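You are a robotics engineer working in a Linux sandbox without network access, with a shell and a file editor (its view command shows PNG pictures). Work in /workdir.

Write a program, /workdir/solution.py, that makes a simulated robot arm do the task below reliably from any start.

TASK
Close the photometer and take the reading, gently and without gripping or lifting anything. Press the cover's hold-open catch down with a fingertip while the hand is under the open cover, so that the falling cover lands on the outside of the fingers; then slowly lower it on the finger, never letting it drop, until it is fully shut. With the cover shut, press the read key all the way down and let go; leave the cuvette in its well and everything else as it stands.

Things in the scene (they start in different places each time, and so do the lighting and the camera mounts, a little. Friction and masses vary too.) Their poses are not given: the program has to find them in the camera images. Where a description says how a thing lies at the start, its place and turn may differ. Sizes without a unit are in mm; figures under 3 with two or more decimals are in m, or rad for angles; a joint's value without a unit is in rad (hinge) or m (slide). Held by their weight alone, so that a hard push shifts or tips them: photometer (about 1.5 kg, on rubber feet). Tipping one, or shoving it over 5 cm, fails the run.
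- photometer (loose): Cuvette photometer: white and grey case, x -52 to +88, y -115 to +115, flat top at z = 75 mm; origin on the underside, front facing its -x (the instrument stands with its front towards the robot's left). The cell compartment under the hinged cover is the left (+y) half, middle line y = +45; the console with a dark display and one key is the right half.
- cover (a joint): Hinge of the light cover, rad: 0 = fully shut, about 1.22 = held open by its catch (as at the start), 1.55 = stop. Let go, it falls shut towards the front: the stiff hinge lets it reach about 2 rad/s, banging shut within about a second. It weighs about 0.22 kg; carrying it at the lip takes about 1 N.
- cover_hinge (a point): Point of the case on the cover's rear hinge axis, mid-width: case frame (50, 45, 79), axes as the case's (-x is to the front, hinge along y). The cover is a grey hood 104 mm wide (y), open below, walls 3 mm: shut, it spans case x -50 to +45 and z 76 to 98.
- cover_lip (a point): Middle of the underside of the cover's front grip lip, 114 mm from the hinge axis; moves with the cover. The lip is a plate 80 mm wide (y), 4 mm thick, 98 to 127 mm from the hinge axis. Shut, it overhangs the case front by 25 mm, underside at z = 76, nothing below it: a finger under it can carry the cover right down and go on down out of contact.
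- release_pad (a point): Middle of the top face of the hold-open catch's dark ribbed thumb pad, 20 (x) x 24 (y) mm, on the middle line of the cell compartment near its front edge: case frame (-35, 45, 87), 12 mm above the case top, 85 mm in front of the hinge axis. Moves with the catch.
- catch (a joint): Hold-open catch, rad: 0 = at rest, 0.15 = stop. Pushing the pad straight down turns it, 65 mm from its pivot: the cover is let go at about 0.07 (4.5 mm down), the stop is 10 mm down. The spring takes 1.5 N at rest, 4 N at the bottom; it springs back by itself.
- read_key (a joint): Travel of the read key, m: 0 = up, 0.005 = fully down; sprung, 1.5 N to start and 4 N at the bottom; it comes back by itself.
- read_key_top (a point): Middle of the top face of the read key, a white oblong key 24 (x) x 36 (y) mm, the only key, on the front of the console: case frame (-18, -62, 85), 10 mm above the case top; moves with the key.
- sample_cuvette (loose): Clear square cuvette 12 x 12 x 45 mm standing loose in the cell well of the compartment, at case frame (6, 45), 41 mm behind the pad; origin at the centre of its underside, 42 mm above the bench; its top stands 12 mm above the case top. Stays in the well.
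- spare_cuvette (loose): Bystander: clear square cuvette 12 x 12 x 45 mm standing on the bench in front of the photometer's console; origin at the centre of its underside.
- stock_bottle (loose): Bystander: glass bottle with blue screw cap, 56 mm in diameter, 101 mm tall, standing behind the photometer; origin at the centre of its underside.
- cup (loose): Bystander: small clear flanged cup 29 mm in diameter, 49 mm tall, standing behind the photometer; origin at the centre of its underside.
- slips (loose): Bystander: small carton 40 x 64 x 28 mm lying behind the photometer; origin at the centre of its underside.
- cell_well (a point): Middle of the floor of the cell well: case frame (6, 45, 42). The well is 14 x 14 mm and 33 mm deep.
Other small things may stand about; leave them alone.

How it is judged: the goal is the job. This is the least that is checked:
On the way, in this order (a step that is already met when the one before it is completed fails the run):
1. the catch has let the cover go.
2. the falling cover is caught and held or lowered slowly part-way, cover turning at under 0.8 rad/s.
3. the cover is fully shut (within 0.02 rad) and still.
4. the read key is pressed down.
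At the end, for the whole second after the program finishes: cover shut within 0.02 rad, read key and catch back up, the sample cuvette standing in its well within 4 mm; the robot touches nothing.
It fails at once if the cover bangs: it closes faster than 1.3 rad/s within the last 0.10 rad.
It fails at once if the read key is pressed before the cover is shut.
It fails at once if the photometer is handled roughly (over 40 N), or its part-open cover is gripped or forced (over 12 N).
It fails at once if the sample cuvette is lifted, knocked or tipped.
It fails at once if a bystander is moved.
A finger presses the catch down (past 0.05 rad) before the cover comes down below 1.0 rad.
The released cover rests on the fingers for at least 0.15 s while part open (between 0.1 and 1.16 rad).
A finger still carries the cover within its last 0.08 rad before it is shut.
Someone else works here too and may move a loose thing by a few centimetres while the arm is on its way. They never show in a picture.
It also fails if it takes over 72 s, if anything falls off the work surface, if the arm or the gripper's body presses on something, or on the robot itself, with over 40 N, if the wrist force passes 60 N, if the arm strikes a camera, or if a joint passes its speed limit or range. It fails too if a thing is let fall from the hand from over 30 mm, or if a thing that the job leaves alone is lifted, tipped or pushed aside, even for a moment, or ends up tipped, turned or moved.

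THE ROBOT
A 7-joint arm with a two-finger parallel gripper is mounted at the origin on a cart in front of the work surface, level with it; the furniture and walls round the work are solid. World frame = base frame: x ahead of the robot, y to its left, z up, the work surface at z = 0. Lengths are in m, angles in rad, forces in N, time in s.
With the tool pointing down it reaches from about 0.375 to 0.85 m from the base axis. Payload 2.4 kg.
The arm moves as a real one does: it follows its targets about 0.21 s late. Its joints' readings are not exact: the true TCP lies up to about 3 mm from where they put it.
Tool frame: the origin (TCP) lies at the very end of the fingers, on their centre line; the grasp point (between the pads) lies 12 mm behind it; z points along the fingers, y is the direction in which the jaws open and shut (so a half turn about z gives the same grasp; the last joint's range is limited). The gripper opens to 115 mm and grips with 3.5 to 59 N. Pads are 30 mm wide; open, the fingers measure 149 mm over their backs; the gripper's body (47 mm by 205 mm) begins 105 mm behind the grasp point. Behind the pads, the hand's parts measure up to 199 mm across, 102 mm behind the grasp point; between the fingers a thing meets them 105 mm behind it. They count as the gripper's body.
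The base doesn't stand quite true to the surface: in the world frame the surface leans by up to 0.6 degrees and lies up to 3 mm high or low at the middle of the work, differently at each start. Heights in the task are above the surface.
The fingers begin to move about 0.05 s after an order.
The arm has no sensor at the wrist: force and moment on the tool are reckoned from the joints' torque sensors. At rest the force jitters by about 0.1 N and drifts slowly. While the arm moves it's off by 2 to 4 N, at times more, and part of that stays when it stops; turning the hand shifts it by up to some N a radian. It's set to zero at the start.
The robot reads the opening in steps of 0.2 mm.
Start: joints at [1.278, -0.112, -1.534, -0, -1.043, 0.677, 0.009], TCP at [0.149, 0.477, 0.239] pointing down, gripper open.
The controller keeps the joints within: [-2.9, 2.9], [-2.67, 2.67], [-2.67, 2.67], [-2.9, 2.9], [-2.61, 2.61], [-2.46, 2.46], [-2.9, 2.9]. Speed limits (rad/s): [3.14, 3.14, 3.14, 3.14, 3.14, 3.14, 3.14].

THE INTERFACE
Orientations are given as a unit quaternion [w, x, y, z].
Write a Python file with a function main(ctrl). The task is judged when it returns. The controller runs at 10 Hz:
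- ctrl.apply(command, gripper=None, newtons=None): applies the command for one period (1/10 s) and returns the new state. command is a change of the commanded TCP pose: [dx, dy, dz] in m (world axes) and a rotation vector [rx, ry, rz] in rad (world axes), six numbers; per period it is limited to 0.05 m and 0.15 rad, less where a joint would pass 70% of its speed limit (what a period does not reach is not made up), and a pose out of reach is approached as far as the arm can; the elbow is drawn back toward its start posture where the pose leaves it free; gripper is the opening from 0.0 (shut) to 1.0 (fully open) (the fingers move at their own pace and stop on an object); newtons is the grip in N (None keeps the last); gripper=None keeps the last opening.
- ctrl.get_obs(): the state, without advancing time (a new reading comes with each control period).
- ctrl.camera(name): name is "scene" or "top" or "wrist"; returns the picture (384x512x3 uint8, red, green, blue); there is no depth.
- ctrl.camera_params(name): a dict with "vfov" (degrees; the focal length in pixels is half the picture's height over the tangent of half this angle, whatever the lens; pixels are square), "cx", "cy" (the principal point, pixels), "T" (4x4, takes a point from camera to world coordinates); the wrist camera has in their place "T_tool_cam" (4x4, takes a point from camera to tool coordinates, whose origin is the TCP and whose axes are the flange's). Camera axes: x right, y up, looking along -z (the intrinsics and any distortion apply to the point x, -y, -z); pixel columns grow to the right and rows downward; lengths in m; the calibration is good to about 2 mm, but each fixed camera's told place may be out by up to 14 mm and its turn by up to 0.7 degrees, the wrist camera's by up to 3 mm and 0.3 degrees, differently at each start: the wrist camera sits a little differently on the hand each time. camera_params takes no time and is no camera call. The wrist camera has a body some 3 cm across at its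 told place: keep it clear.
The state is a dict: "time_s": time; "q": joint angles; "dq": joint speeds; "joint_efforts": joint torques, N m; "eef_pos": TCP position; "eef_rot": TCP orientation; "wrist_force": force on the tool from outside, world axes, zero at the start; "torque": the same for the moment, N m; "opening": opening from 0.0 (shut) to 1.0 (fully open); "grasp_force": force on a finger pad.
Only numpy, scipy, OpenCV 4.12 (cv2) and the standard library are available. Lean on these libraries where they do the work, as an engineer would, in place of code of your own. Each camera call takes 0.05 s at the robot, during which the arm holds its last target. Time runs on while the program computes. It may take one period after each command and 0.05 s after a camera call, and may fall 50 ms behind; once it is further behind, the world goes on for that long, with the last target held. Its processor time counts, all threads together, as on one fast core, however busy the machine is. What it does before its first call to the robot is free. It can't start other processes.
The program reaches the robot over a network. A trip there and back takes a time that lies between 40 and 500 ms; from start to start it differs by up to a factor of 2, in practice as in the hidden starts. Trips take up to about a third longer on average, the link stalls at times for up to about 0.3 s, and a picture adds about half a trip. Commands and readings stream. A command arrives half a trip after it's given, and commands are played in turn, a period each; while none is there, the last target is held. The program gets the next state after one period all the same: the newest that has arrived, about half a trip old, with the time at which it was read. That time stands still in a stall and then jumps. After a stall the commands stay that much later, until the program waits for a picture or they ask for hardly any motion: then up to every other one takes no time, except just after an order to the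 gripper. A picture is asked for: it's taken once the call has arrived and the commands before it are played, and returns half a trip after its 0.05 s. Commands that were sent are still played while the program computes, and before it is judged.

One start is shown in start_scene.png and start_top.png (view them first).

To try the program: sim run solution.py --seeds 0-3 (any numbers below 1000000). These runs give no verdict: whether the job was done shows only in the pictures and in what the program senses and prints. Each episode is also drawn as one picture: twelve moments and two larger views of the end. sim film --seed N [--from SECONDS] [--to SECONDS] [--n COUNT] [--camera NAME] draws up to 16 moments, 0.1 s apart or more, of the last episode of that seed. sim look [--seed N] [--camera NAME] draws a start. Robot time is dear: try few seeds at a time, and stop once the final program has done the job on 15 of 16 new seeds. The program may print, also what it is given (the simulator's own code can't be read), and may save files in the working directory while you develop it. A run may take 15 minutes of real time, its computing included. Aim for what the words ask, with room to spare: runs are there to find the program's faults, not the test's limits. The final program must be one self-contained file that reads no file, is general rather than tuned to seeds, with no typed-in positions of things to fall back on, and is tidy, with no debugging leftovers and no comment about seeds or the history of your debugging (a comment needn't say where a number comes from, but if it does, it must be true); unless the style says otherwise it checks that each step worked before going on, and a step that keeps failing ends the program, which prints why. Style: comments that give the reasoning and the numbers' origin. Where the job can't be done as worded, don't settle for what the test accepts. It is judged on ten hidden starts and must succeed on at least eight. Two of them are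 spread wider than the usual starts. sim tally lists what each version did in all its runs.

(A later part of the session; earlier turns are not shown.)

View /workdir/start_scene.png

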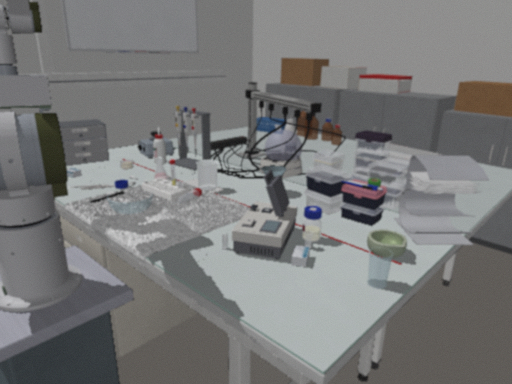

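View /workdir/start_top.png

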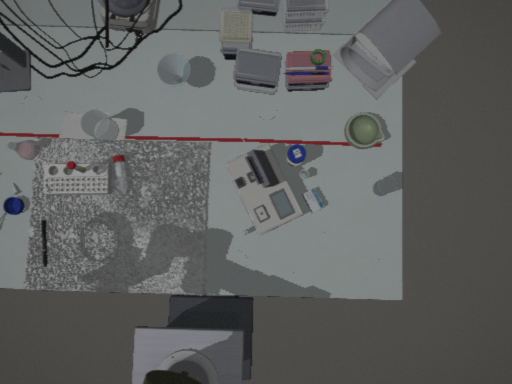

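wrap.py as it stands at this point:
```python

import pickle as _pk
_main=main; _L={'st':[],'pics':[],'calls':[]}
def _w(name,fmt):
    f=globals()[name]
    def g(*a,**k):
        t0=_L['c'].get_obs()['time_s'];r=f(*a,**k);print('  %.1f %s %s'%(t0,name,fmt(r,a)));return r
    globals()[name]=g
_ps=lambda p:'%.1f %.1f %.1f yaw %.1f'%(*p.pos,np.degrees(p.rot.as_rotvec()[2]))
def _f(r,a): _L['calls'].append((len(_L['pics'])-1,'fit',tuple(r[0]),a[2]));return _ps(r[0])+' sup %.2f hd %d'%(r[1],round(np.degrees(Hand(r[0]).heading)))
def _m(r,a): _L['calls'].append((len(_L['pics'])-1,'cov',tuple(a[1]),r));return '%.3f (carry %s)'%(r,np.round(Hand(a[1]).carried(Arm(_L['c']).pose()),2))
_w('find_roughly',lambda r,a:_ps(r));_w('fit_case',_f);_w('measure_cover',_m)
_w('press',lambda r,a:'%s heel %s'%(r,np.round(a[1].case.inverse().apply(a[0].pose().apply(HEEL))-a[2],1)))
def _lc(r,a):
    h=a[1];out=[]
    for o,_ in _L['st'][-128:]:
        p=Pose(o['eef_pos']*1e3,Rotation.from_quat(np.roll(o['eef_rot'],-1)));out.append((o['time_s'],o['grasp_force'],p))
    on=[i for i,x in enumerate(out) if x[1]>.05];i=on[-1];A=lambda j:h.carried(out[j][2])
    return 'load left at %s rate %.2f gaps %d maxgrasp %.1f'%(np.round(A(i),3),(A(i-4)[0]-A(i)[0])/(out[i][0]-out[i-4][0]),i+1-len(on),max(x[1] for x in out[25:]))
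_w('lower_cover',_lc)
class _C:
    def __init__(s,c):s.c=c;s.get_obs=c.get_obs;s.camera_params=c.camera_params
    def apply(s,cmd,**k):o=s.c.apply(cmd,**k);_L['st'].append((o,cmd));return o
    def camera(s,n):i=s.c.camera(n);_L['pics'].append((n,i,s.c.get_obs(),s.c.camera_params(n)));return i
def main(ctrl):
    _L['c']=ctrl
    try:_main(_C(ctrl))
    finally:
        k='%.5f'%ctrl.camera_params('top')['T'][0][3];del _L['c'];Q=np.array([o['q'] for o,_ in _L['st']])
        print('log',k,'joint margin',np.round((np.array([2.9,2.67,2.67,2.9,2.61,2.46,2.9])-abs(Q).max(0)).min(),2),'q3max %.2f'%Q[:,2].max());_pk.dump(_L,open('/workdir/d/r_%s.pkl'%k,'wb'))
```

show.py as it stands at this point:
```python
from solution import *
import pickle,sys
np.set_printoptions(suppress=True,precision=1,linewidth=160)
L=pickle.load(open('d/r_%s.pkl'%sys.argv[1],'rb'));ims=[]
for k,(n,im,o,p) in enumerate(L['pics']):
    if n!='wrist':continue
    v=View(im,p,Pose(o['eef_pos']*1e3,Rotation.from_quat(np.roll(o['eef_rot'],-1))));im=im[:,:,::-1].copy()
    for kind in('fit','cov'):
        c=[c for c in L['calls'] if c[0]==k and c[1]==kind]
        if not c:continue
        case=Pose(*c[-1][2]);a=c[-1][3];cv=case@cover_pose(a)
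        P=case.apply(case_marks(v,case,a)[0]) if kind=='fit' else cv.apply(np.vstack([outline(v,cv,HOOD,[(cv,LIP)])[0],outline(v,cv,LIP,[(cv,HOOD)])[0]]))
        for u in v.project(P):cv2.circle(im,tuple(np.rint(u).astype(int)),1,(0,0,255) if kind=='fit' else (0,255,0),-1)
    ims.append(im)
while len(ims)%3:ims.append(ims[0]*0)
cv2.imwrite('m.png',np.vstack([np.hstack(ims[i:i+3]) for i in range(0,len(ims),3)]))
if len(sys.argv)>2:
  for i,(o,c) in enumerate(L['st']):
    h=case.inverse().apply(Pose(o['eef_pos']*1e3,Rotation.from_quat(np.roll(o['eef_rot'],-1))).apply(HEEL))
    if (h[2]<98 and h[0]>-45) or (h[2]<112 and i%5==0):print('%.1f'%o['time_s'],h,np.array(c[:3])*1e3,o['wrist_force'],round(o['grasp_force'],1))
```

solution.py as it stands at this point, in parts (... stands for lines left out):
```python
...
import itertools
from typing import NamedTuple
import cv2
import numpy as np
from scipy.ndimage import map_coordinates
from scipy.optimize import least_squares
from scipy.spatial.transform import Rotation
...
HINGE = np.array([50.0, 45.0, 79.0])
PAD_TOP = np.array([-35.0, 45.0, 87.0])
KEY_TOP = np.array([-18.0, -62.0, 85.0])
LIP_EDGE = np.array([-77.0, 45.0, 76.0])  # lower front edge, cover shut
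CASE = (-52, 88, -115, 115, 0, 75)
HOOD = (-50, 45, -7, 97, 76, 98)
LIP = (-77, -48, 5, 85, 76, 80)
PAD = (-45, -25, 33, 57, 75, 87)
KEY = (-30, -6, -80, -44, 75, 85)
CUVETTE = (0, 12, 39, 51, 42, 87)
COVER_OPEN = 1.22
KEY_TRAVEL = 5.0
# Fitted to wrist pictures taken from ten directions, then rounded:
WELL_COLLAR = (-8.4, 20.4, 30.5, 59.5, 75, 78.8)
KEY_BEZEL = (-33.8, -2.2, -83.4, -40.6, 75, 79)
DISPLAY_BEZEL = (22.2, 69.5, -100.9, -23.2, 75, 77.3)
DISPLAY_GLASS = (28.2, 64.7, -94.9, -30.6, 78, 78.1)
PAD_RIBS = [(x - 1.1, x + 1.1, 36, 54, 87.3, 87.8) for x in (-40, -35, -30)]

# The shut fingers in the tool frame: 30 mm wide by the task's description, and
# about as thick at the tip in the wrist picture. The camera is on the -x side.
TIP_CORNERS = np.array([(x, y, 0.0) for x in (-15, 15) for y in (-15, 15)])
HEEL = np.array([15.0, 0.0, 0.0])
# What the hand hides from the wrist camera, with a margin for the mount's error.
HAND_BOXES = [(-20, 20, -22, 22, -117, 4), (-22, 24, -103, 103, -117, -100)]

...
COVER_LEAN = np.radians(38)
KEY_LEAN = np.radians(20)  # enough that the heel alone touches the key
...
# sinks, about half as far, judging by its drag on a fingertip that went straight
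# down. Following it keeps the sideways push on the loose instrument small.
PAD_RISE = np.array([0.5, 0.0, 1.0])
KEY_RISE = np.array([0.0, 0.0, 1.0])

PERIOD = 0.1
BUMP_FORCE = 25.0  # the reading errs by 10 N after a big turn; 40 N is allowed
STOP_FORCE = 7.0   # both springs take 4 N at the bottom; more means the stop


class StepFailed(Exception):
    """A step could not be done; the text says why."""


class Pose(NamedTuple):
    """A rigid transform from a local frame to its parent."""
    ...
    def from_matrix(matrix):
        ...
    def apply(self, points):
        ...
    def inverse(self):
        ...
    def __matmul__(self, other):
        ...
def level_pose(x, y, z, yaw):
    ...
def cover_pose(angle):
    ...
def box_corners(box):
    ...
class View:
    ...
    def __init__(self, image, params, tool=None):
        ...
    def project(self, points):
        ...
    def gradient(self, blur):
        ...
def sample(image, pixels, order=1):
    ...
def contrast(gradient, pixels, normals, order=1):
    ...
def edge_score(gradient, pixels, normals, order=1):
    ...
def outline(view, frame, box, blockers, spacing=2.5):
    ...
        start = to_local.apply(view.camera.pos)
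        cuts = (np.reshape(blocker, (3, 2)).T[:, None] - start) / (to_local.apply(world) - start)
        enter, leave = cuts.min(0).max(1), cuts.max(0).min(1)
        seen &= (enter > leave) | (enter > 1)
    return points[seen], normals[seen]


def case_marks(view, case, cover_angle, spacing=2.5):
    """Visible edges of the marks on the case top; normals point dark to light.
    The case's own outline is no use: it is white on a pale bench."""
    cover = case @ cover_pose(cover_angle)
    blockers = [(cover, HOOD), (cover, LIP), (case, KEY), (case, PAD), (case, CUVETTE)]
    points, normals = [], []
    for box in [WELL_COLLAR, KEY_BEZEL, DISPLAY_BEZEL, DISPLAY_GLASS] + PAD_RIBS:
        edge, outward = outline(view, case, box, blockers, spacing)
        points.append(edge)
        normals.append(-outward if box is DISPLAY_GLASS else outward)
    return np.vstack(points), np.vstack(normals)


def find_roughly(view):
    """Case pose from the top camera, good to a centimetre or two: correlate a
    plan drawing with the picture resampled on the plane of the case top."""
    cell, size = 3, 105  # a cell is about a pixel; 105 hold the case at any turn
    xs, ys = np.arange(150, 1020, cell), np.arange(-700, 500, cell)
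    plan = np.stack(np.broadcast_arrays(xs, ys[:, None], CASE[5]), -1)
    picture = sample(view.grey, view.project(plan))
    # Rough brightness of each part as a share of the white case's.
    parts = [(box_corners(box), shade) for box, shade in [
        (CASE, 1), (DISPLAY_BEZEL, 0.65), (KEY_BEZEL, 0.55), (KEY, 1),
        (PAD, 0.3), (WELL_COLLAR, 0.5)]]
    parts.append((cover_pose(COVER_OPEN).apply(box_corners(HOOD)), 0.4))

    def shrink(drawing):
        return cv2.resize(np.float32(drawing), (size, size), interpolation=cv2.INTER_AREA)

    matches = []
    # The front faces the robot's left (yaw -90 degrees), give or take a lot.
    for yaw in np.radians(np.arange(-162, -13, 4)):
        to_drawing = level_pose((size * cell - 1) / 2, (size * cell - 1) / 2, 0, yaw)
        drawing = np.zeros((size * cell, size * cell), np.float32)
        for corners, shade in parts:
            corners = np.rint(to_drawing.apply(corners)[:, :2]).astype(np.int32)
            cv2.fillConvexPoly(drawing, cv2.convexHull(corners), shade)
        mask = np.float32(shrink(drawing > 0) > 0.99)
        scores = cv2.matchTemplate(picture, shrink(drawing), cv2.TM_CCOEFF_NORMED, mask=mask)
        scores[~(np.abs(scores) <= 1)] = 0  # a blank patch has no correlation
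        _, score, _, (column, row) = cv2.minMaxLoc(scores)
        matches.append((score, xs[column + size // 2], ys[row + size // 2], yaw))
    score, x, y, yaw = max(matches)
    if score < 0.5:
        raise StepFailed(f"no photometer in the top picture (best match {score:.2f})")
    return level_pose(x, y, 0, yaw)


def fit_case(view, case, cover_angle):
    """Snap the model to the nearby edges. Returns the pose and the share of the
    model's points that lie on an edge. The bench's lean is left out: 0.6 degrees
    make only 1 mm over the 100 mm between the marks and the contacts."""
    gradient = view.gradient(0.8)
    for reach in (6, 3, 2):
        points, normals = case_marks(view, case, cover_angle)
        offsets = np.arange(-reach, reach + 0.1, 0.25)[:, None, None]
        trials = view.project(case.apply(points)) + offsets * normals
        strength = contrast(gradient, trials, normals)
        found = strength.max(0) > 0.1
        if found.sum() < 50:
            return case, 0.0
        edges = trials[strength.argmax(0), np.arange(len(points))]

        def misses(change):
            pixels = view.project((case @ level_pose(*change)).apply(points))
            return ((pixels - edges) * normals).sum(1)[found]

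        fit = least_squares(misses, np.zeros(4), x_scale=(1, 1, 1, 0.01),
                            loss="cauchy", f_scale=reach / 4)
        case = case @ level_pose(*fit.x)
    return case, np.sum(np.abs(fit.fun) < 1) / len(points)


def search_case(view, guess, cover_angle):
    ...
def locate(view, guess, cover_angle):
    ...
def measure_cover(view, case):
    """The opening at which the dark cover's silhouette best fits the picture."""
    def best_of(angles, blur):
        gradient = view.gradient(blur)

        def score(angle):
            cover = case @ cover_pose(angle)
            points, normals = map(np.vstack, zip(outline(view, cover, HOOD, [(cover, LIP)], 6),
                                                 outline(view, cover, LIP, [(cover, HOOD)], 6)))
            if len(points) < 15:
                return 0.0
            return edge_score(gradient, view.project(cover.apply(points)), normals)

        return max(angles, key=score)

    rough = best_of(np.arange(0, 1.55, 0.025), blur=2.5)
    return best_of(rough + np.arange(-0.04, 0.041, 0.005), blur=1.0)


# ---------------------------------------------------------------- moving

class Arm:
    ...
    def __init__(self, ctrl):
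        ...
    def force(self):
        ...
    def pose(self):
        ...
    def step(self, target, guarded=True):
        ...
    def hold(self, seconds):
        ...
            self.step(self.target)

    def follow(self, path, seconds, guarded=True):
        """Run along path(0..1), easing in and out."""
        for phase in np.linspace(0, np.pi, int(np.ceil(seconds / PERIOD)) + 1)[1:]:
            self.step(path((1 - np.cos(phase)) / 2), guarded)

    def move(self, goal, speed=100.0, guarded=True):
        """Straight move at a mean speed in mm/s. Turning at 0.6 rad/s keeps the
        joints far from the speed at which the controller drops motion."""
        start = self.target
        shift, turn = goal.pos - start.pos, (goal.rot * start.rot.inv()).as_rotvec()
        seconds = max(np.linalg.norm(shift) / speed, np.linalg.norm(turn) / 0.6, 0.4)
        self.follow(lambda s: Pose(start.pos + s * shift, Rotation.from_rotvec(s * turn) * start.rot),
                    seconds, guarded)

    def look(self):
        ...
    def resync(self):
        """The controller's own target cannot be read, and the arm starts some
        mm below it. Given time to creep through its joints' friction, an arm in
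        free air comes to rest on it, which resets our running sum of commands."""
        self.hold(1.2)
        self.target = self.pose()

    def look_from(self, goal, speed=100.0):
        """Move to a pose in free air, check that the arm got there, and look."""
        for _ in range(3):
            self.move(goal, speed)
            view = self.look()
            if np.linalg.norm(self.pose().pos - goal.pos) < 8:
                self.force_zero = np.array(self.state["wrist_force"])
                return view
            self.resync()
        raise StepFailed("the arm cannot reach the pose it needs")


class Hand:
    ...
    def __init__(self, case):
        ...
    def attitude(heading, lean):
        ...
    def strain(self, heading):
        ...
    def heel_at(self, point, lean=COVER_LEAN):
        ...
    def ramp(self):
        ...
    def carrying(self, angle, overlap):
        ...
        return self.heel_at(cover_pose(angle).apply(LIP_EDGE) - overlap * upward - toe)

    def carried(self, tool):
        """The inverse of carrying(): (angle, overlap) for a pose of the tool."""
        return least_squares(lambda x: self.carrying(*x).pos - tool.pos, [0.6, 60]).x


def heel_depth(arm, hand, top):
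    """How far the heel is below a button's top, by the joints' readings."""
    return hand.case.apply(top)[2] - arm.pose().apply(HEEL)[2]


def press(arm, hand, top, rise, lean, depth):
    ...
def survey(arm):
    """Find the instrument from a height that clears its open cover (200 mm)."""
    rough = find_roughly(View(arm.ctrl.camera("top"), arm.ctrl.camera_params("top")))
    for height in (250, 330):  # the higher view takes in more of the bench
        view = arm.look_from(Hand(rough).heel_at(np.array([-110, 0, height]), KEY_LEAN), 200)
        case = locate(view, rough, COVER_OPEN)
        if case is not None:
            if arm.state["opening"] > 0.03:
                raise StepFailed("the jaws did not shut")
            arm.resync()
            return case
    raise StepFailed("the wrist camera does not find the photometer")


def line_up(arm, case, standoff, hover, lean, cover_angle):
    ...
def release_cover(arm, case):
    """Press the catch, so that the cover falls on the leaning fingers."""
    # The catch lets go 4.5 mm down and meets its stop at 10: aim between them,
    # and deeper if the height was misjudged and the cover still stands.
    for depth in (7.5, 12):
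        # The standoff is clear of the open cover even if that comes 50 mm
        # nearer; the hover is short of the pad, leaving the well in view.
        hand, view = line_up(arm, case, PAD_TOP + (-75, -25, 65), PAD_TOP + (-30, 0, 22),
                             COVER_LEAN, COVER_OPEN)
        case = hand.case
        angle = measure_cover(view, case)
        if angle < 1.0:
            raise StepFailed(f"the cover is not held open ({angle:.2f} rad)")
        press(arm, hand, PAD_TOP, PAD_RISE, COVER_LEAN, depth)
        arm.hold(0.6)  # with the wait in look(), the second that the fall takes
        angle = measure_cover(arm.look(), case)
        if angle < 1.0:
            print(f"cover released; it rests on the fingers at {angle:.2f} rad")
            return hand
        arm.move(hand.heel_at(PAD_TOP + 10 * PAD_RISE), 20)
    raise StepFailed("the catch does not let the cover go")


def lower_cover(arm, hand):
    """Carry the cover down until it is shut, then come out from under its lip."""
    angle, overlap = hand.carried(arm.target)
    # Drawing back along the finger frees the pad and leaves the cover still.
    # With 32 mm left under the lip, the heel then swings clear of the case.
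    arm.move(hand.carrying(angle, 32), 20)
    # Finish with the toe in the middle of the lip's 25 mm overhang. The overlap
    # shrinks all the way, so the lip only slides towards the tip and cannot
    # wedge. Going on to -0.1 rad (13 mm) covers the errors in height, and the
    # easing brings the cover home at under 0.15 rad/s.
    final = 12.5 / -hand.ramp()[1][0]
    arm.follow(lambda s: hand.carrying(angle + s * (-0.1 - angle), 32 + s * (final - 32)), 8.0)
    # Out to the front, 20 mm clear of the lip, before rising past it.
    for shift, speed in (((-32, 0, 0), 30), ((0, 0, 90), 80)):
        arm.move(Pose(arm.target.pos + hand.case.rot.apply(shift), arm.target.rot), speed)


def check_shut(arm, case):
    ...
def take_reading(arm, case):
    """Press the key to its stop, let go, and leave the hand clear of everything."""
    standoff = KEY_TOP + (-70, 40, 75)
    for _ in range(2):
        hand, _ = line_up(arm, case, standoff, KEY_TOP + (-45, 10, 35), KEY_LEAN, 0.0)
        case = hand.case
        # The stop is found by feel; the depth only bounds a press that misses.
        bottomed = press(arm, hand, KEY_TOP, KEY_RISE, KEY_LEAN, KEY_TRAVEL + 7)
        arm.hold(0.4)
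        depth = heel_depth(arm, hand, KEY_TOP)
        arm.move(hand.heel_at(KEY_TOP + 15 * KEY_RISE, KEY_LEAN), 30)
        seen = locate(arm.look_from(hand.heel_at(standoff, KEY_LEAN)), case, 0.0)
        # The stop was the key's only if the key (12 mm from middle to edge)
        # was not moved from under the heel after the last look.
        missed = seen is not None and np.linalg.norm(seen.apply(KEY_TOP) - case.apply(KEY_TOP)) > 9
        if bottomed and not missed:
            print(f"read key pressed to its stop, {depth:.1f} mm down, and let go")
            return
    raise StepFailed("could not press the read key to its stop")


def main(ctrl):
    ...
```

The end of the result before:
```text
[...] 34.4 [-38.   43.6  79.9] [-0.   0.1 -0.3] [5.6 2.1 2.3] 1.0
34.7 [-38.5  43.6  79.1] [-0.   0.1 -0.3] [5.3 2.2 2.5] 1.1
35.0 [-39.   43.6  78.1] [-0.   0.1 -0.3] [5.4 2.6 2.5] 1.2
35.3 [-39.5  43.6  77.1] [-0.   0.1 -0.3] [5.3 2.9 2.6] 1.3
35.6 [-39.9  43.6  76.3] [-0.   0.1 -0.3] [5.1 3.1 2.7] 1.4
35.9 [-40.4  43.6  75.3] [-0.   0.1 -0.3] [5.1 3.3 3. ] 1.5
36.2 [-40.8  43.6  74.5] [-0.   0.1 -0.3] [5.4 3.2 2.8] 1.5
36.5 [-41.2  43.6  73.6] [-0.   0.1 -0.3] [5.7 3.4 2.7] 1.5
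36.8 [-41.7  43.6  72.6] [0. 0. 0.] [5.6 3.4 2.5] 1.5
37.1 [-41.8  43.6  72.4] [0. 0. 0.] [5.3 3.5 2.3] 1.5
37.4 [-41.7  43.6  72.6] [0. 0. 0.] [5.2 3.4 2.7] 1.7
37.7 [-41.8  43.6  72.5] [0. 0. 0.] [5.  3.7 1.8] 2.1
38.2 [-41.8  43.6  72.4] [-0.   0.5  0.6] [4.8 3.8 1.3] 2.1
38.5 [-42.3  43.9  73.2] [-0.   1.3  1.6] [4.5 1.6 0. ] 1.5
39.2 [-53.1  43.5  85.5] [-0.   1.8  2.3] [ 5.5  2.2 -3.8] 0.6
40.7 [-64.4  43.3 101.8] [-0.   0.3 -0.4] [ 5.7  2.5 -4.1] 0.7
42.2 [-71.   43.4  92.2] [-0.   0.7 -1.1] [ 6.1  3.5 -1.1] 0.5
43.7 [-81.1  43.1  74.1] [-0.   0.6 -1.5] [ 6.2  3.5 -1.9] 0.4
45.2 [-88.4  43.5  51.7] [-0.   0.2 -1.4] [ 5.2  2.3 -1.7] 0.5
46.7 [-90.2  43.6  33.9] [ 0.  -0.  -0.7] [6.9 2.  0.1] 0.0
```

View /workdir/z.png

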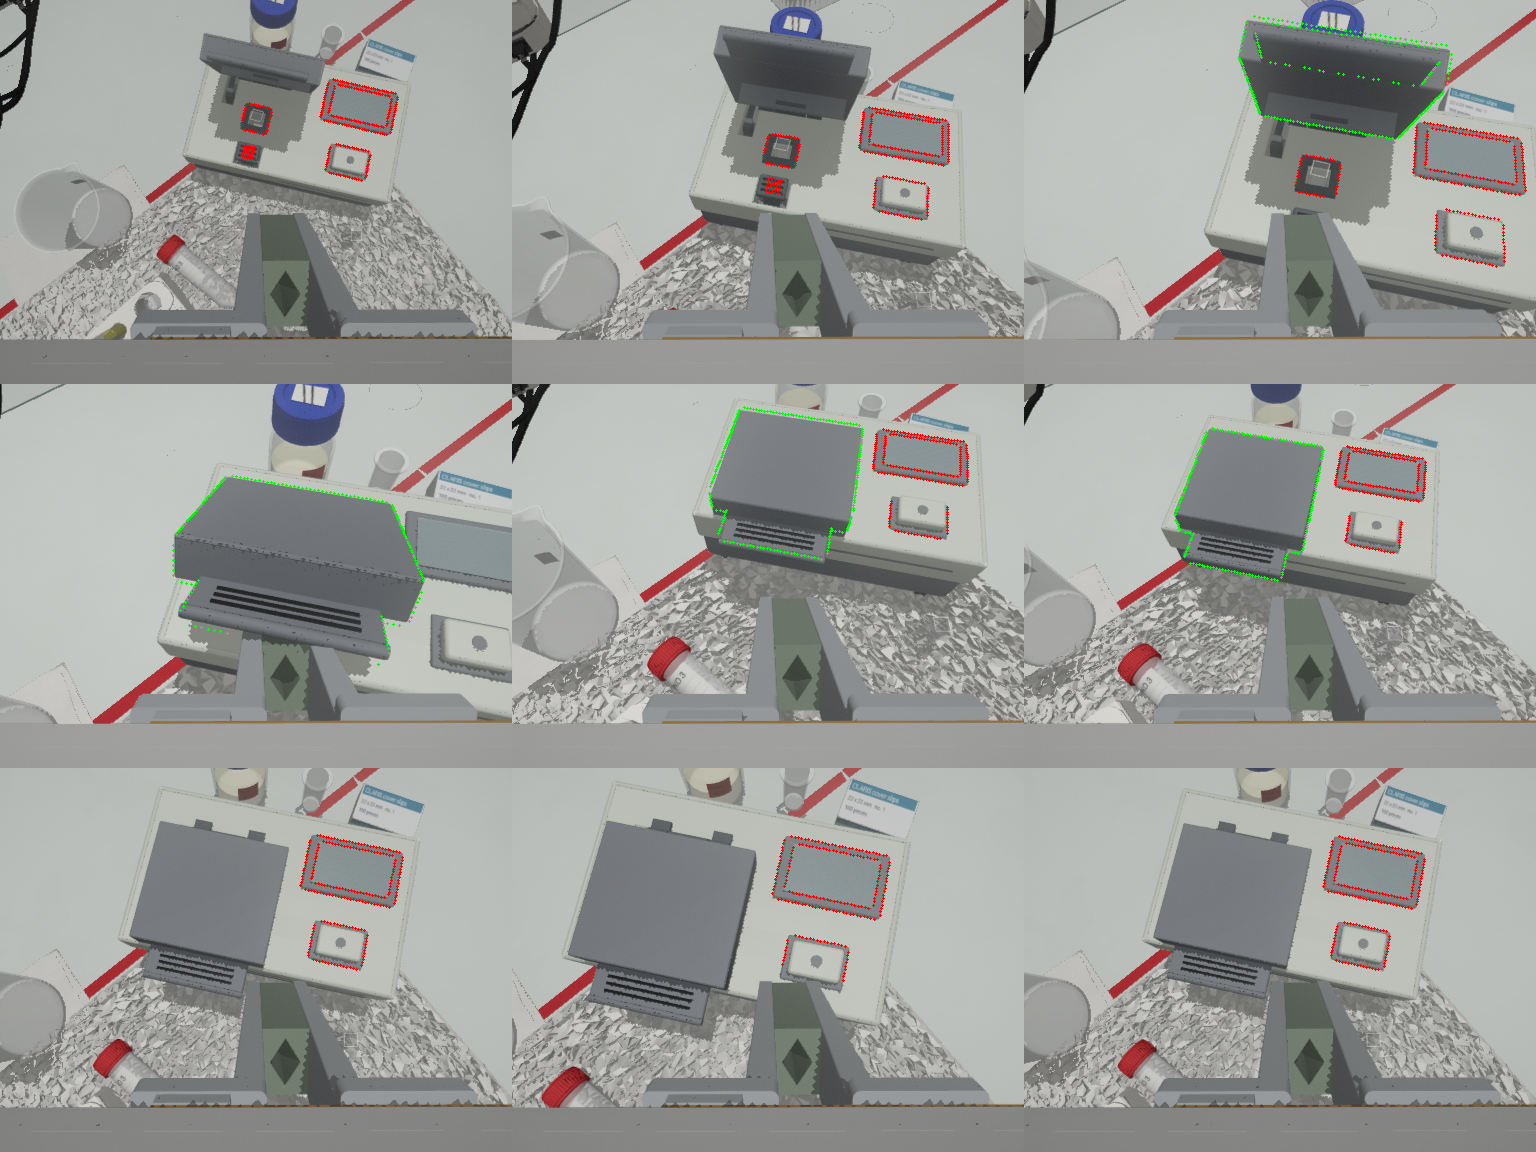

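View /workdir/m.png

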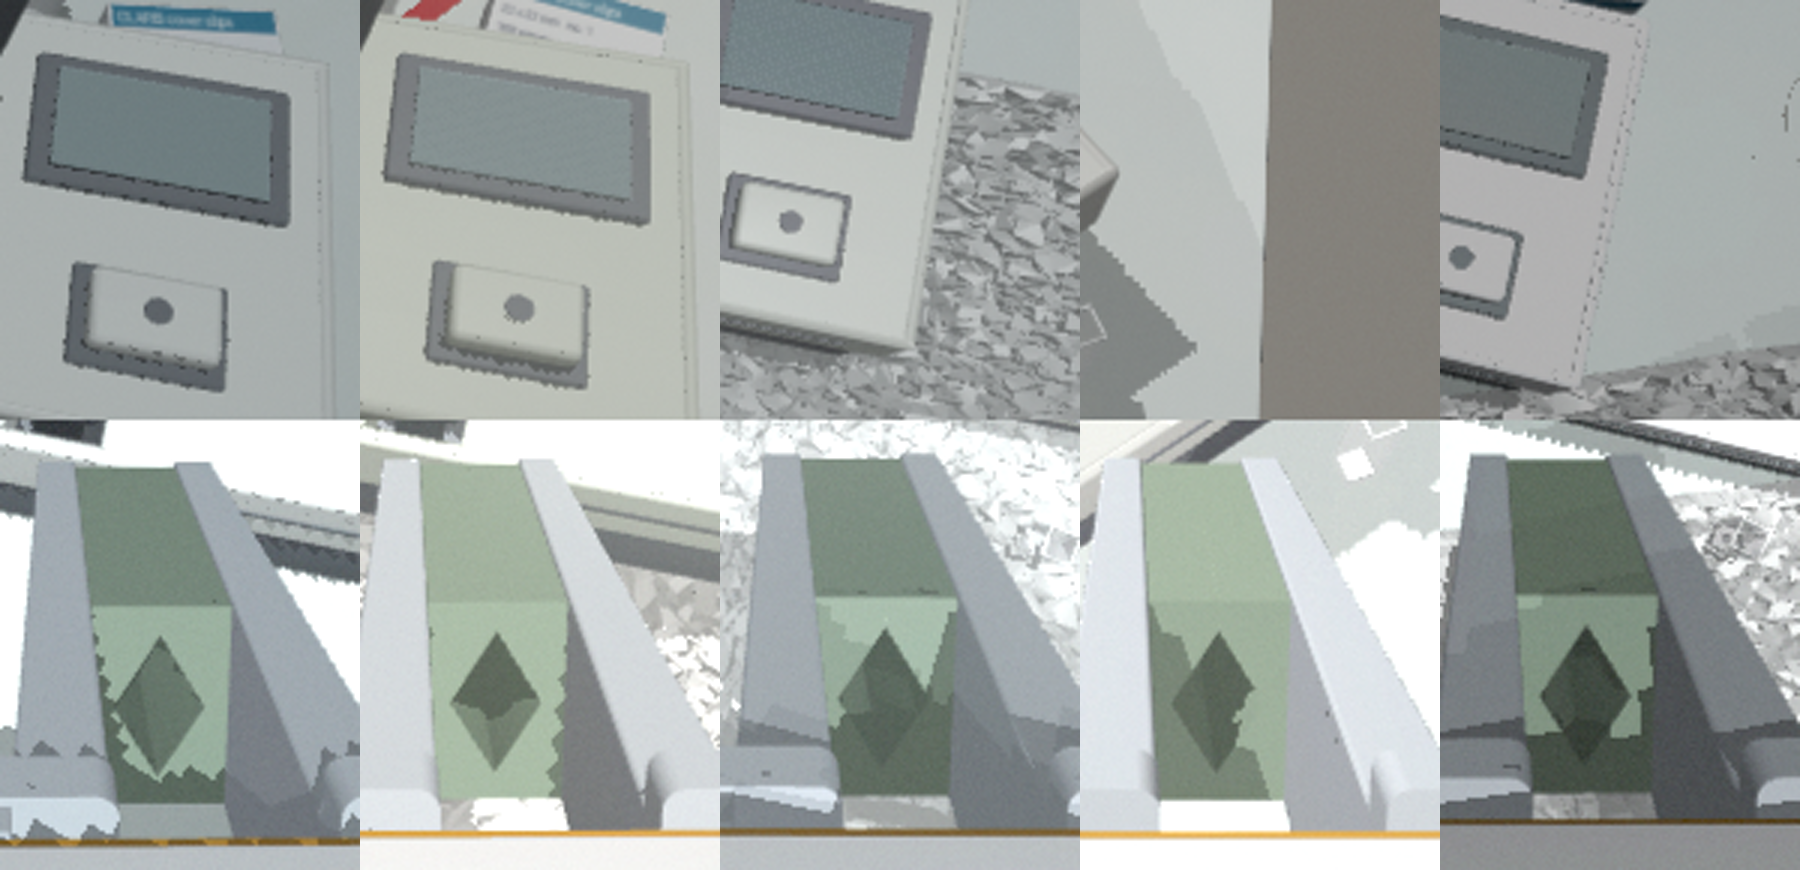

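```bash
cd /workdir; sim film --seed 13 --from 35.2 --to 38.2 --n 16 --camera wrist; sim film --seed 0 --from 13.6 --to 16.6 --n 16 --camera wrist; a=($(ls -t pics | head -2)); cp pics/${a[1]} m.png; cp pics/${a[0]} z.png
```

View /workdir/m.png

View /workdir/z.png

```text
picture: /workdir/pics/part_0_13.png
picture: /workdir/pics/part_1_0.png
```

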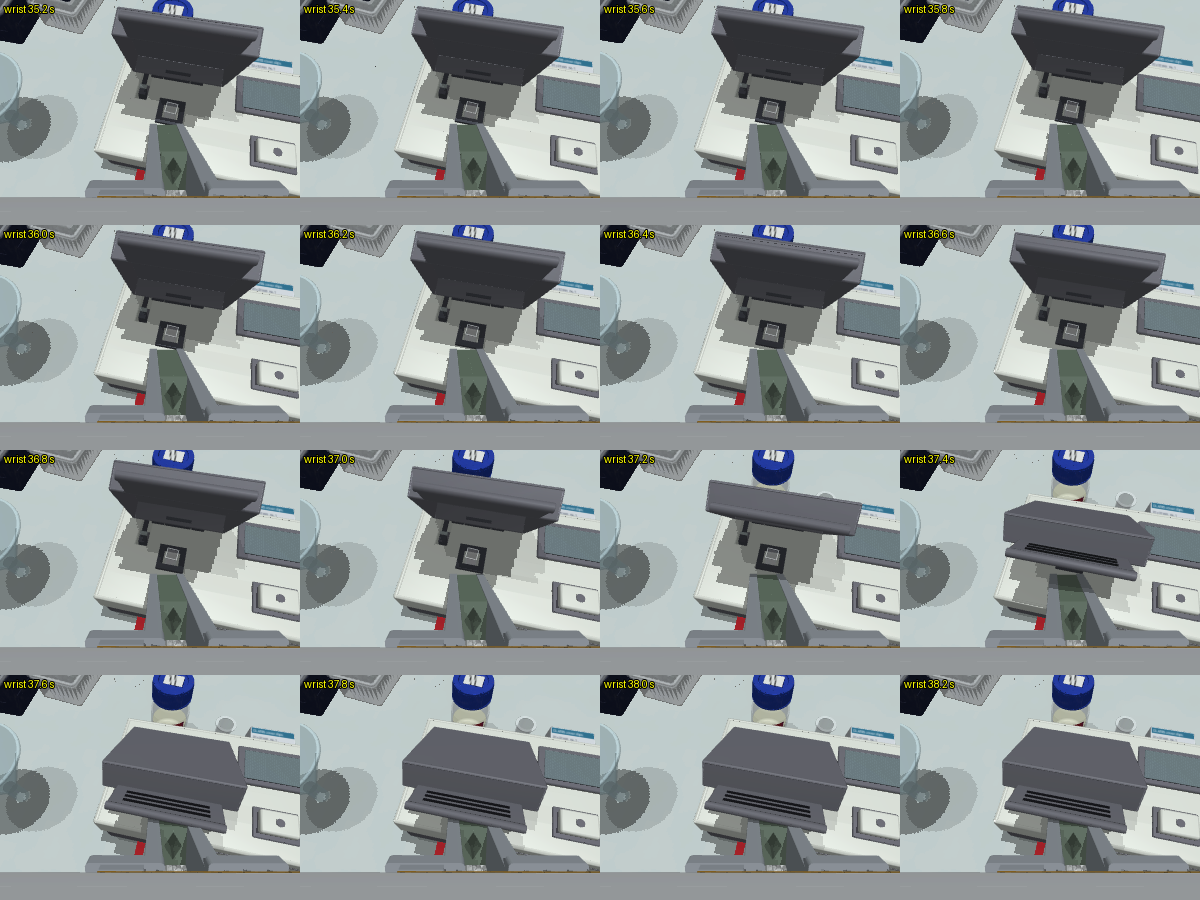

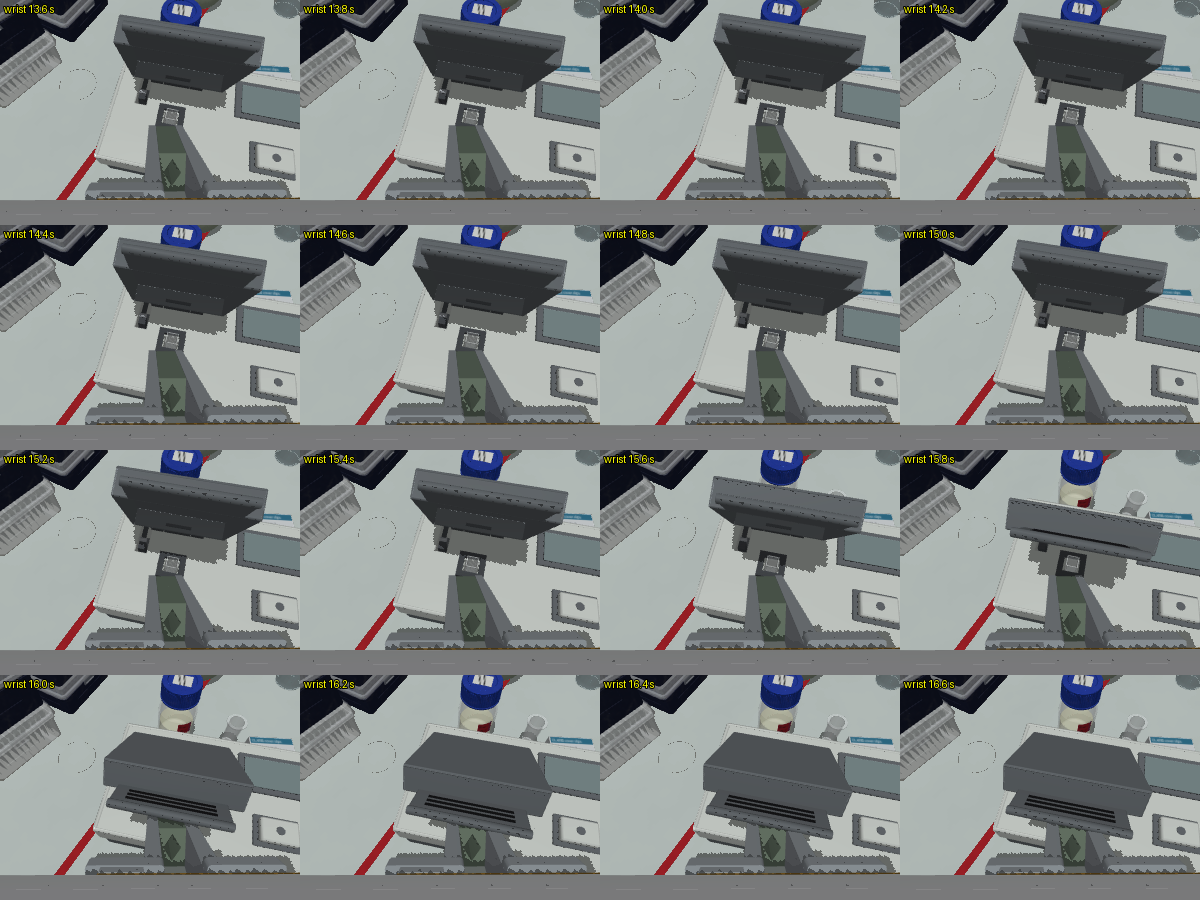

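```bash
cd /workdir; cat > an.py <<'E'
from solution import *
import pickle
np.set_printoptions(suppress=True,precision=1,linewidth=160)
r=[]
for k in '0.43681 0.43776 0.42623 0.41758'.split():
  L=pickle.load(open('d/r_%s.pkl'%k,'rb'));st=L['st']
  cum=np.array([.149,.477,.239])+np.cumsum([c[:3] for _,c in st],0);t=[o['time_s'] for o,_ in st]
  i=np.searchsorted(t,L['pics'][1][2]['time_s']);print(k,[((st[j][0]['eef_pos']-cum[j])*1e3) for j in range(i-5,i+14,3)],'free grasp',max(o['grasp_force'] for o,_ in st[:110]))
  col=[]
  for c in [c for c in L['calls'] if c[1]=='fit' and c[3]==0][::-1][::max(1,len([c for c in L['calls'] if c[1]=='fit' and c[3]==0])-1)]:
    n,im,o,p=L['pics'][c[0]];v=View(im,p,Pose(o['eef_pos']*1e3,Rotation.from_quat(np.roll(o['eef_rot'],-1))))
    Y,X=np.meshgrid(np.arange(100,-10,-.25),np.arange(-30,-90,-.125));g=sample(v.grey,v.project(Pose(*c[2]).apply(np.stack([X,Y,X*0+80],-1))))
    g=cv2.cvtColor(cv2.convertScaleAbs(g,alpha=1.4),8);g[::80,::4]=(0,0,255);g[::4,::40]=(0,0,255);col.append(g)
  r.append(np.vstack(col))
cv2.imwrite('m.png',np.hstack(r))
E
python3 an.py
```

View /workdir/m.png

```text
0.43681 [array([-3.,  2., -1.]), array([-0.7,  0.7, -0.4]), array([-0.4,  0.4, -0.5]), array([-0.4,  0.4, -0.5]), array([-0.3,  0.4, -0.4]), array([-0.3,  0.4, -0.4]), array([-2.1,  0.5,  7.4])] free grasp 0.0
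0.43776 [array([-1.6,  1.1, -0.8]), array([-0.5,  0.7, -0.2]), array([0.1, 0.7, 0.1]), array([0.4, 0.8, 0.2]), array([-0.3,  0.4, -1.4]), array([-0.5,  0.3, -1.9]), array([0.5, 3.1, 3. ])] free grasp 0.0
0.42623 [array([-2.6,  7.6, -0.9]), array([ 0.3,  1.1, -0.5]), array([-0.3,  0.4, -0.4]), array([-0.3,  0.4, -0.4]), array([-0.3,  0.4, -0.4]), array([-0.3,  0.4, -0.4]), array([-0.6, -1.7,  8.9])] free grasp 0.0
0.41758 [array([-3.4,  3.4, -1. ]), array([-0.6,  0.8, -0.4]), array([ 0.1,  0.5, -0. ]), array([0.3, 0.5, 0.1]), array([-0.2,  0.4, -0.9]), array([-0.4,  0.3, -1.6]), array([0.8, 3. , 2.7])] free grasp 0.0
```

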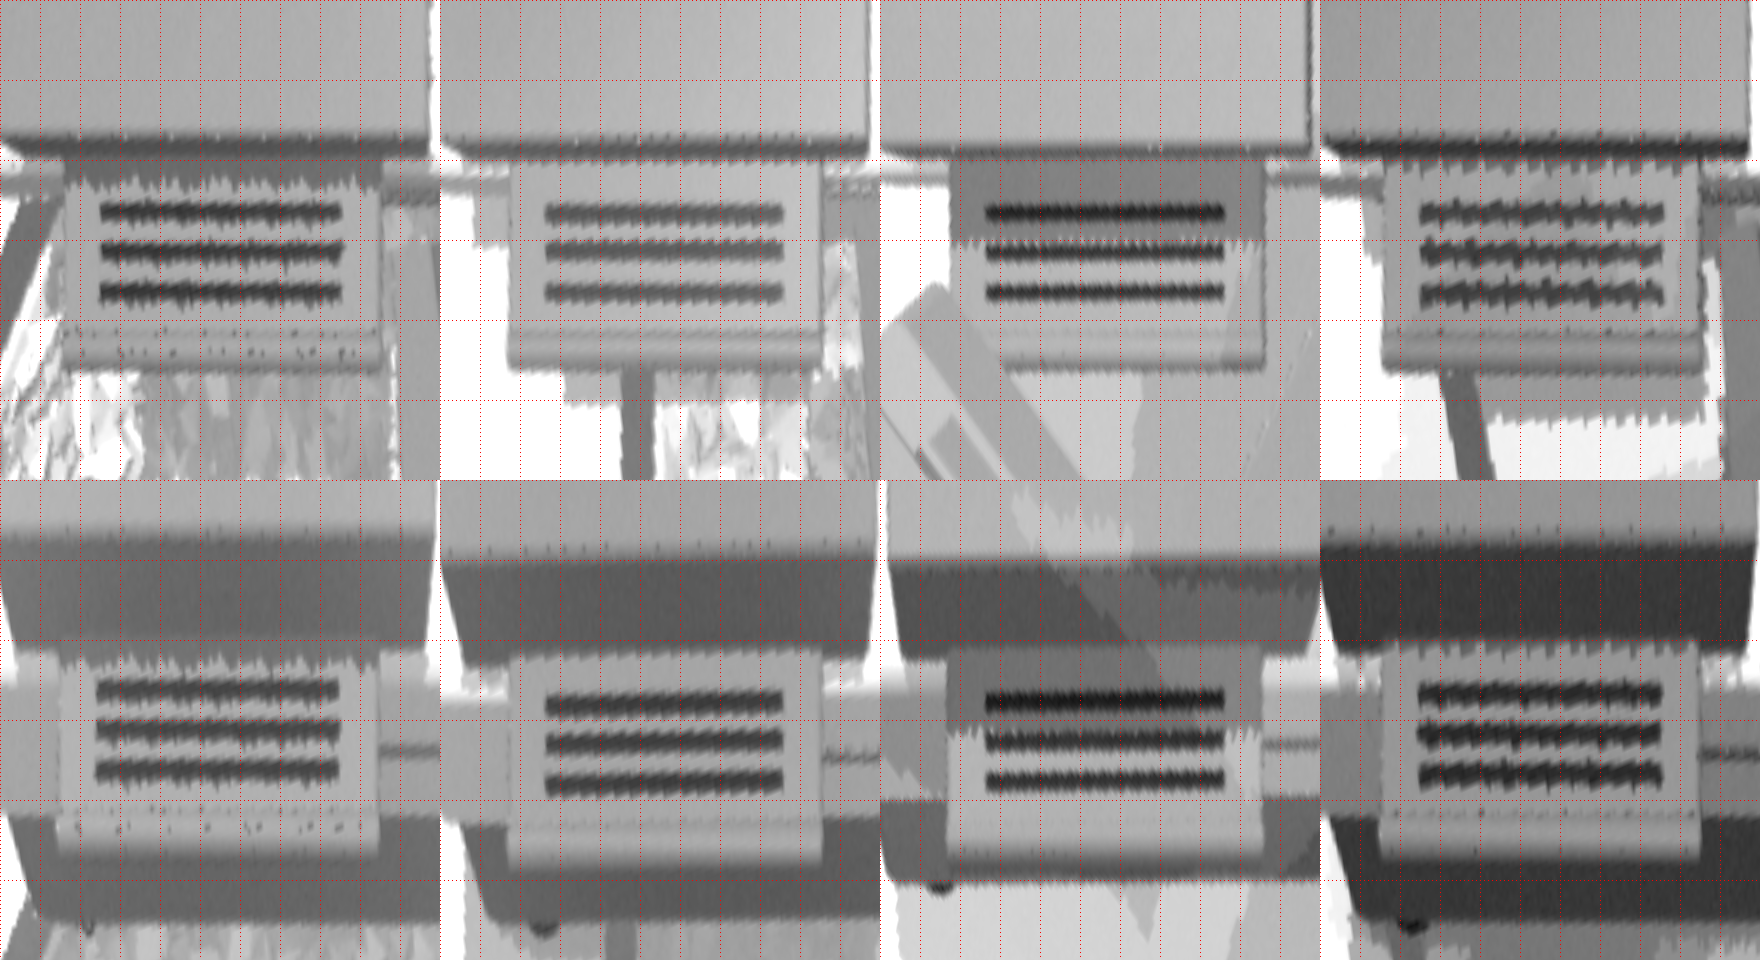

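```bash
cd /workdir; python3 - <<'E'
s=open('solution.py').read()
def rep(a,b):
    global s
    assert s.count(a)==1,a
    s=s.replace(a,b)
def between(a,b,new):
    global s
    i=s.index(a);j=s.index(b,i);s=s[:i]+new+s[j:]
rep("DISPLAY_GLASS = (28.2, 64.7, -94.9, -30.6, 78, 78.1)\n","")
rep("# Fitted to wrist pictures taken from ten directions, then rounded:","# Dark marks, measured in wrist pictures taken from several directions:")
rep("for x in (-40, -35, -30)]\n","for x in (-40, -35, -30)]\nLIP_RIBS = [(x - 1.1, x + 1.1, 15, 75, 80.1, 80.5) for x in (-67, -62, -57)]\n")
between("    points, normals = [], []\n    for box in [WELL","\n\ndef find_roughly",'''    marks = [WELL_COLLAR, KEY_BEZEL, DISPLAY_BEZEL] + PAD_RIBS
    return join([outline(view, case, box, blockers, spacing) for box in marks])


def cover_marks(view, cover, ribs):
    """Visible edges of the hood and of the given ribs. The lip's own outline is
    no use: it is darker than the bench but lighter than the case's base."""
    return join([outline(view, cover, HOOD, [(cover, LIP)], 6)]
                + [outline(view, cover, rib, [(cover, LIP), (cover, HOOD)], 6) for rib in ribs])
''')
rep("def case_marks(",'''def join(outlines):
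    points, normals = zip(*outlines)
    return np.vstack(points), np.vstack(normals)


def case_marks(''')
rep("def best_of(angles, blur):","def best_of(angles, blur, ribs):")
between("            points, normals = map(np.vstack","            if len(points) < 15","            points, normals = cover_marks(view, cover, ribs)\n")
between("    rough = best_of(","\n\n# ------",'''    # The hood's silhouette is unambiguous; the thin ribs then add precision.
    rough = best_of(np.arange(0, 1.55, 0.025), 2.5, [])
    return best_of(rough + np.arange(-0.1, 0.101, 0.005), 1.0, LIP_RIBS)
''')
rep("at which the dark cover's silhouette best fits","at which the cover's model best fits")
rep("found.sum() < 50","found.sum() < 40")
rep("def move(self, goal, speed=100.0, guarded=True):","def move(self, goal, speed=100.0, guarded=True, clockwise=False):")
rep("""        seconds = max(np.linalg.norm(shift)""","""        if clockwise and turn[2] > 0:
            turn *= 1 - 2 * np.pi / np.linalg.norm(turn)
        seconds = max(np.linalg.norm(shift)""")
rep("def look_from(self, goal, speed=100.0):","def look_from(self, goal):")
rep("            self.move(goal, speed)\n","            self.move(goal)\n")
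between("def heel_depth","# -----",'''def press(arm, hand, top, rise, lean, stroke):
    """Creep down the line top + height * rise until the button's stop is felt
    or it has gone down by `stroke`. Returns (stop felt, mm it went down).

    The stroke counts from the first touch, as the camera's height for a button
    can be 4 mm out. The fingers' own force shows the touch: it is zero in air."""
    arm.move(hand.heel_at(top + 9 * rise, lean), 40)
    # At 3 mm/s the lag of arm and link, some 0.3 s, lets the target run on by
    # 1 mm, which was measured to add about 4 N. The wrist force's error depends
    # on the way the joints turn, so its zero is taken during this same descent.
    in_air, touch_height, travel = [arm.force()[2]], None, 0.0
    for height in np.arange(9, -stroke - 8, -3 * PERIOD):
        before = arm.state["time_s"]
        arm.step(hand.heel_at(top + height * rise, lean))
        while arm.state["time_s"] == before:  # link stalled: don't press blind
            arm.hold(PERIOD)
        if touch_height is not None:
            travel = touch_height - arm.pose().pos[2]
        elif arm.state["grasp_force"] > TOUCH_FORCE:
            touch_height = arm.pose().pos[2]
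        elif height > 0:
            in_air.append(arm.force()[2])
        if arm.force()[2] - np.median(in_air[-10:]) > STOP_FORCE:
            return True, travel
        if travel > stroke:
            break
    return False, travel


''')
rep("more means the stop\n","more means the stop\nTOUCH_FORCE = 0.1  # finger force; carrying the cover reads about 0.4 N\n")
between("    for height in (250, 330)","        case = locate(view, rough",'''    viewpoints = [Hand(rough).heel_at(np.array([-110, 0, z]), KEY_LEAN) for z in (250, 330)]
    # The hand makes up to half a turn or more on the way. Clockwise from above,
    # the base joint does part of it and the last joint stays within its range.
    arm.move(viewpoints[0], 200, clockwise=True)
    arm.resync()
    if arm.state["opening"] > 0.03:
        raise StepFailed("the jaws did not shut")
    for viewpoint in viewpoints:  # the higher one takes in more of the bench
''')
between("        case = locate(view, rough","            return case\n    raise",'''        case = locate(arm.look_from(viewpoint), rough, COVER_OPEN)
        if case is not None:
''')
between("    # The catch lets go 4.5","        # The standoff is","    for _ in range(2):\n")
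between("        press(arm, hand, PAD_TOP","    raise StepFailed(\"the catch does not",'''        # The catch lets go at a nominal 4.5 mm (seen: up to 7) and stops at 10.
        _, travel = press(arm, hand, PAD_TOP, PAD_RISE, COVER_LEAN, 8.5)
        # Nearly balanced, the cover creeps off and takes 1.5 s to land. Stay
        # under it until it has landed or is surely still held by the catch.
        for wait in range(4):
            if wait == 3:
                arm.move(hand.heel_at(PAD_TOP + 4 * PAD_RISE), 20)
            arm.hold(0.5)
            angle = measure_cover(arm.look(), case)
            if angle < 0.9:
                print(f"catch pressed {travel:.1f} mm; the cover came down to {angle:.2f} rad")
                return hand
''')
rep('''    # Finish with the toe in the middle of the lip's 25 mm overhang. The overlap
    # shrinks all the way, so the lip only slides towards the tip and cannot
    # wedge. Going on to -0.1 rad (13 mm) covers the errors in height, and the
    # easing brings the cover home at under 0.15 rad/s.
    final = 12.5 /''','''    if arm.state["grasp_force"] < TOUCH_FORCE and measure_cover(arm.look(), hand.case) < 0.3:
        raise StepFailed("the cover fell past the fingers")
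    # Finish with the toe just past the middle of the lip's 25 mm overhang, whose
    # edge is rounded. The overlap shrinks all the way, so the lip only slides
    # towards the tip and cannot wedge. Going on to -0.1 rad (13 mm) covers the
    # errors in height; 8 s for the arc keeps the cover under 0.2 rad/s.
    final = 14 /''')
between("        # The stop is found by feel","    raise StepFailed(\"could not press",'''        # The stop is found by feel; the stroke only bounds a press that misses.
        bottomed, travel = press(arm, hand, KEY_TOP, KEY_RISE, KEY_LEAN, KEY_TRAVEL + 3)
        arm.hold(0.4)
        arm.move(hand.heel_at(KEY_TOP + 15 * KEY_RISE, KEY_LEAN), 30)
        arm.move(hand.heel_at(standoff, KEY_LEAN))
        # A stop with no travel before it would be the case, not the key.
        if bottomed and travel > KEY_TRAVEL - 1.5:
            print(f"read key pressed {travel:.1f} mm to its stop and let go")
            return
''')
open('solution.py','w').write(s)
w=open('wrap.py').read()
w=w.replace("%(r,np.round(a[1].case","%(np.round(r,1),np.round(a[1].case");open('wrap.py','w').write(w)
w=open('show.py').read()
w=w.replace("np.vstack([outline(v,cv,HOOD,[(cv,LIP)])[0],outline(v,cv,LIP,[(cv,HOOD)])[0]])","cover_marks(v,cv,LIP_RIBS)[0]");open('show.py','w').write(w)
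E
cat > off.py <<'E'
from solution import *
import pickle,glob,sys
np.set_printoptions(suppress=True,precision=1,linewidth=160);rg=np.random.default_rng(0)
for f in sys.argv[1:]:
  L=pickle.load(open(f,'rb'));out=[f]
  for k,(n,im,o,p) in enumerate(L['pics']):
    cs=[c for c in L['calls'] if c[0]==k]
    if not cs:continue
    v=View(im,p,Pose(o['eef_pos']*1e3,Rotation.from_quat(np.roll(o['eef_rot'],-1))));case=Pose(*cs[-1][2]);t='%d'%k
    if cs[0][1]=='fit':
        c2,sup=fit_case(v,case,cs[0][3]);t+=' %s sup %.2f'%(c2.pos-case.pos,sup);case=c2
        for j in range(4):
            a=rg.uniform(0,6.3);r=rg.uniform(5,55);c3=locate(v,case@level_pose(r*np.cos(a),r*np.sin(a),rg.uniform(-4,4),rg.uniform(-.2,.2)),cs[0][3])
            t+=' None' if c3 is None else ' %.1f'%np.linalg.norm(c3.pos-case.pos)
    out.append(t+' cover %.3f'%measure_cover(v,case))
  print('\n'.join(out))
E
ls d/r_*.pkl | OMP_NUM_THREADS=1 xargs -P4 -n1 python3 off.py
```

```text
d/r_0.43533.pkl
1 [-0.   0.2  0.4] sup 1.00 0.0 0.0 0.1 0.2 cover 1.225
2 [ 0.   0.  -0.1] sup 0.93 0.0 0.0 0.0 0.1 cover 1.215
3 [ 0.   0.  -0.1] sup 0.90 0.0 0.0 0.0 0.0 cover 1.215
4 cover 0.630
5 [0.  0.2 0.5] sup 1.00 0.0 0.1 0.0 0.1 cover -0.015
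6 [-0.1  0.2  0.6] sup 1.00 0.0 0.0 0.1 0.0 cover 0.055
7 cover 0.020
d/r_0.43681.pkl
1 [-0.  0.  0.] sup 1.00 0.1 0.0 0.1 0.1 cover 1.230
2 [ 0.  -0.  -0.1] sup 0.93 0.0 0.0 0.0 0.0 cover 1.220
3 [-0.   0.  -0.1] sup 0.89 0.0 0.0 0.0 0.0 cover 1.235
4 cover 0.575
5 [-0.1  0.2  0.1] sup 0.99 0.0 0.1 0.1 0.0 cover 0.005
6 [-0.1  0.1  0. ] sup 0.98 0.0 0.2 0.1 0.1 cover 0.005
7 [-0.   0.1  0.1] sup 0.99 0.1 0.0 0.1 0.1 cover -0.005
8 [-0.1  0.1  0.2] sup 0.97 0.0 0.1 0.0 0.0 cover -0.010
9 [-0.   0.1  0.1] sup 1.00 0.0 0.0 0.0 0.0 cover -0.010
d/r_0.41758.pkl
2 [0.1 0.1 0.2] sup 0.98 0.1 0.0 0.0 0.1 cover 1.230
3 [0.  0.1 0.1] sup 0.91 0.0 0.0 0.0 0.0 cover 1.210
4 [ 0.   0.  -0.1] sup 0.91 0.0 0.0 0.0 0.0 cover 1.225
5 cover 0.610
6 [0.2 0.2 0.1] sup 1.00 0.0 0.0 0.1 0.1 cover 0.000
7 [-0.   0.1 -0. ] sup 1.00 0.0 0.0 0.0 0.0 cover 0.000
8 [0.1 0.1 0.2] sup 1.00 0.1 0.1 0.1 0.0 cover 0.000
9 [0.1 0.2 0.5] sup 0.97 0.0 0.1 0.0 0.1 cover -0.005
10 [0.1 0.1 0.3] sup 1.00 0.1 0.0 0.0 0.0 cover 0.000
d/r_0.42623.pkl
1 [-0.1  0.   0.2] sup 1.00 0.0 0.1 0.1 0.2 cover 1.210
2 [ 0.   0.1 -0.1] sup 0.90 0.1 0.0 0.0 0.0 cover 1.205
3 [-0.   0.  -0.2] sup 0.94 0.0 0.0 0.0 0.0 cover 1.200
4 cover 1.210
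5 [ 0.  -0.  -0.3] sup 0.92 0.1 0.6 0.1 0.0 cover 1.205
6 [-0.   0.1 -0.1] sup 0.95 0.0 1.2 0.0 0.0 cover 1.200
7 cover 0.645
8 [-0.1  0.3  0.1] sup 0.98 0.1 0.0 0.0 0.1 cover -0.015
9 [-0.1  0.   0.2] sup 1.00 0.0 0.1 0.0 0.0 cover -0.070
10 [-0.1 -0.   0.4] sup 0.99 0.0 2.3 0.0 0.0 cover 0.045
11 [-0.1  0.1  0.3] sup 1.00 0.0 0.0 0.0 0.1 cover -0.065
d/r_0.43776.pkl
2 [0. 0. 0.] sup 0.95 0.0 0.0 0.1 0.2 cover 1.210
3 [ 0.  -0.1 -0.2] sup 0.87 0.1 0.0 0.0 0.0 cover 1.205
4 [ 0.1  0.  -0.1] sup 0.88 0.0 0.1 0.0 0.0 cover 1.205
5 cover 1.225
6 [ 0.  0. -0.] sup 0.87 0.1 0.1 0.0 0.1 cover 1.210
7 [ 0.   0.  -0.1] sup 0.88 0.0 0.0 0.0 0.0 cover 1.210
8 cover 0.545
9 [-0.1  0.1 -0.2] sup 1.00 0.0 0.0 0.0 0.1 cover -0.015
10 [0.  0.1 0. ] sup 0.99 0.0 0.1 0.1 0.1 cover -0.025
11 [0.  0.2 0.2] sup 0.96 0.1 0.1 0.0 0.0 cover -0.065
12 [0.  0.1 0.1] sup 0.97 0.0 0.0 0.0 0.0 cover 0.030
```

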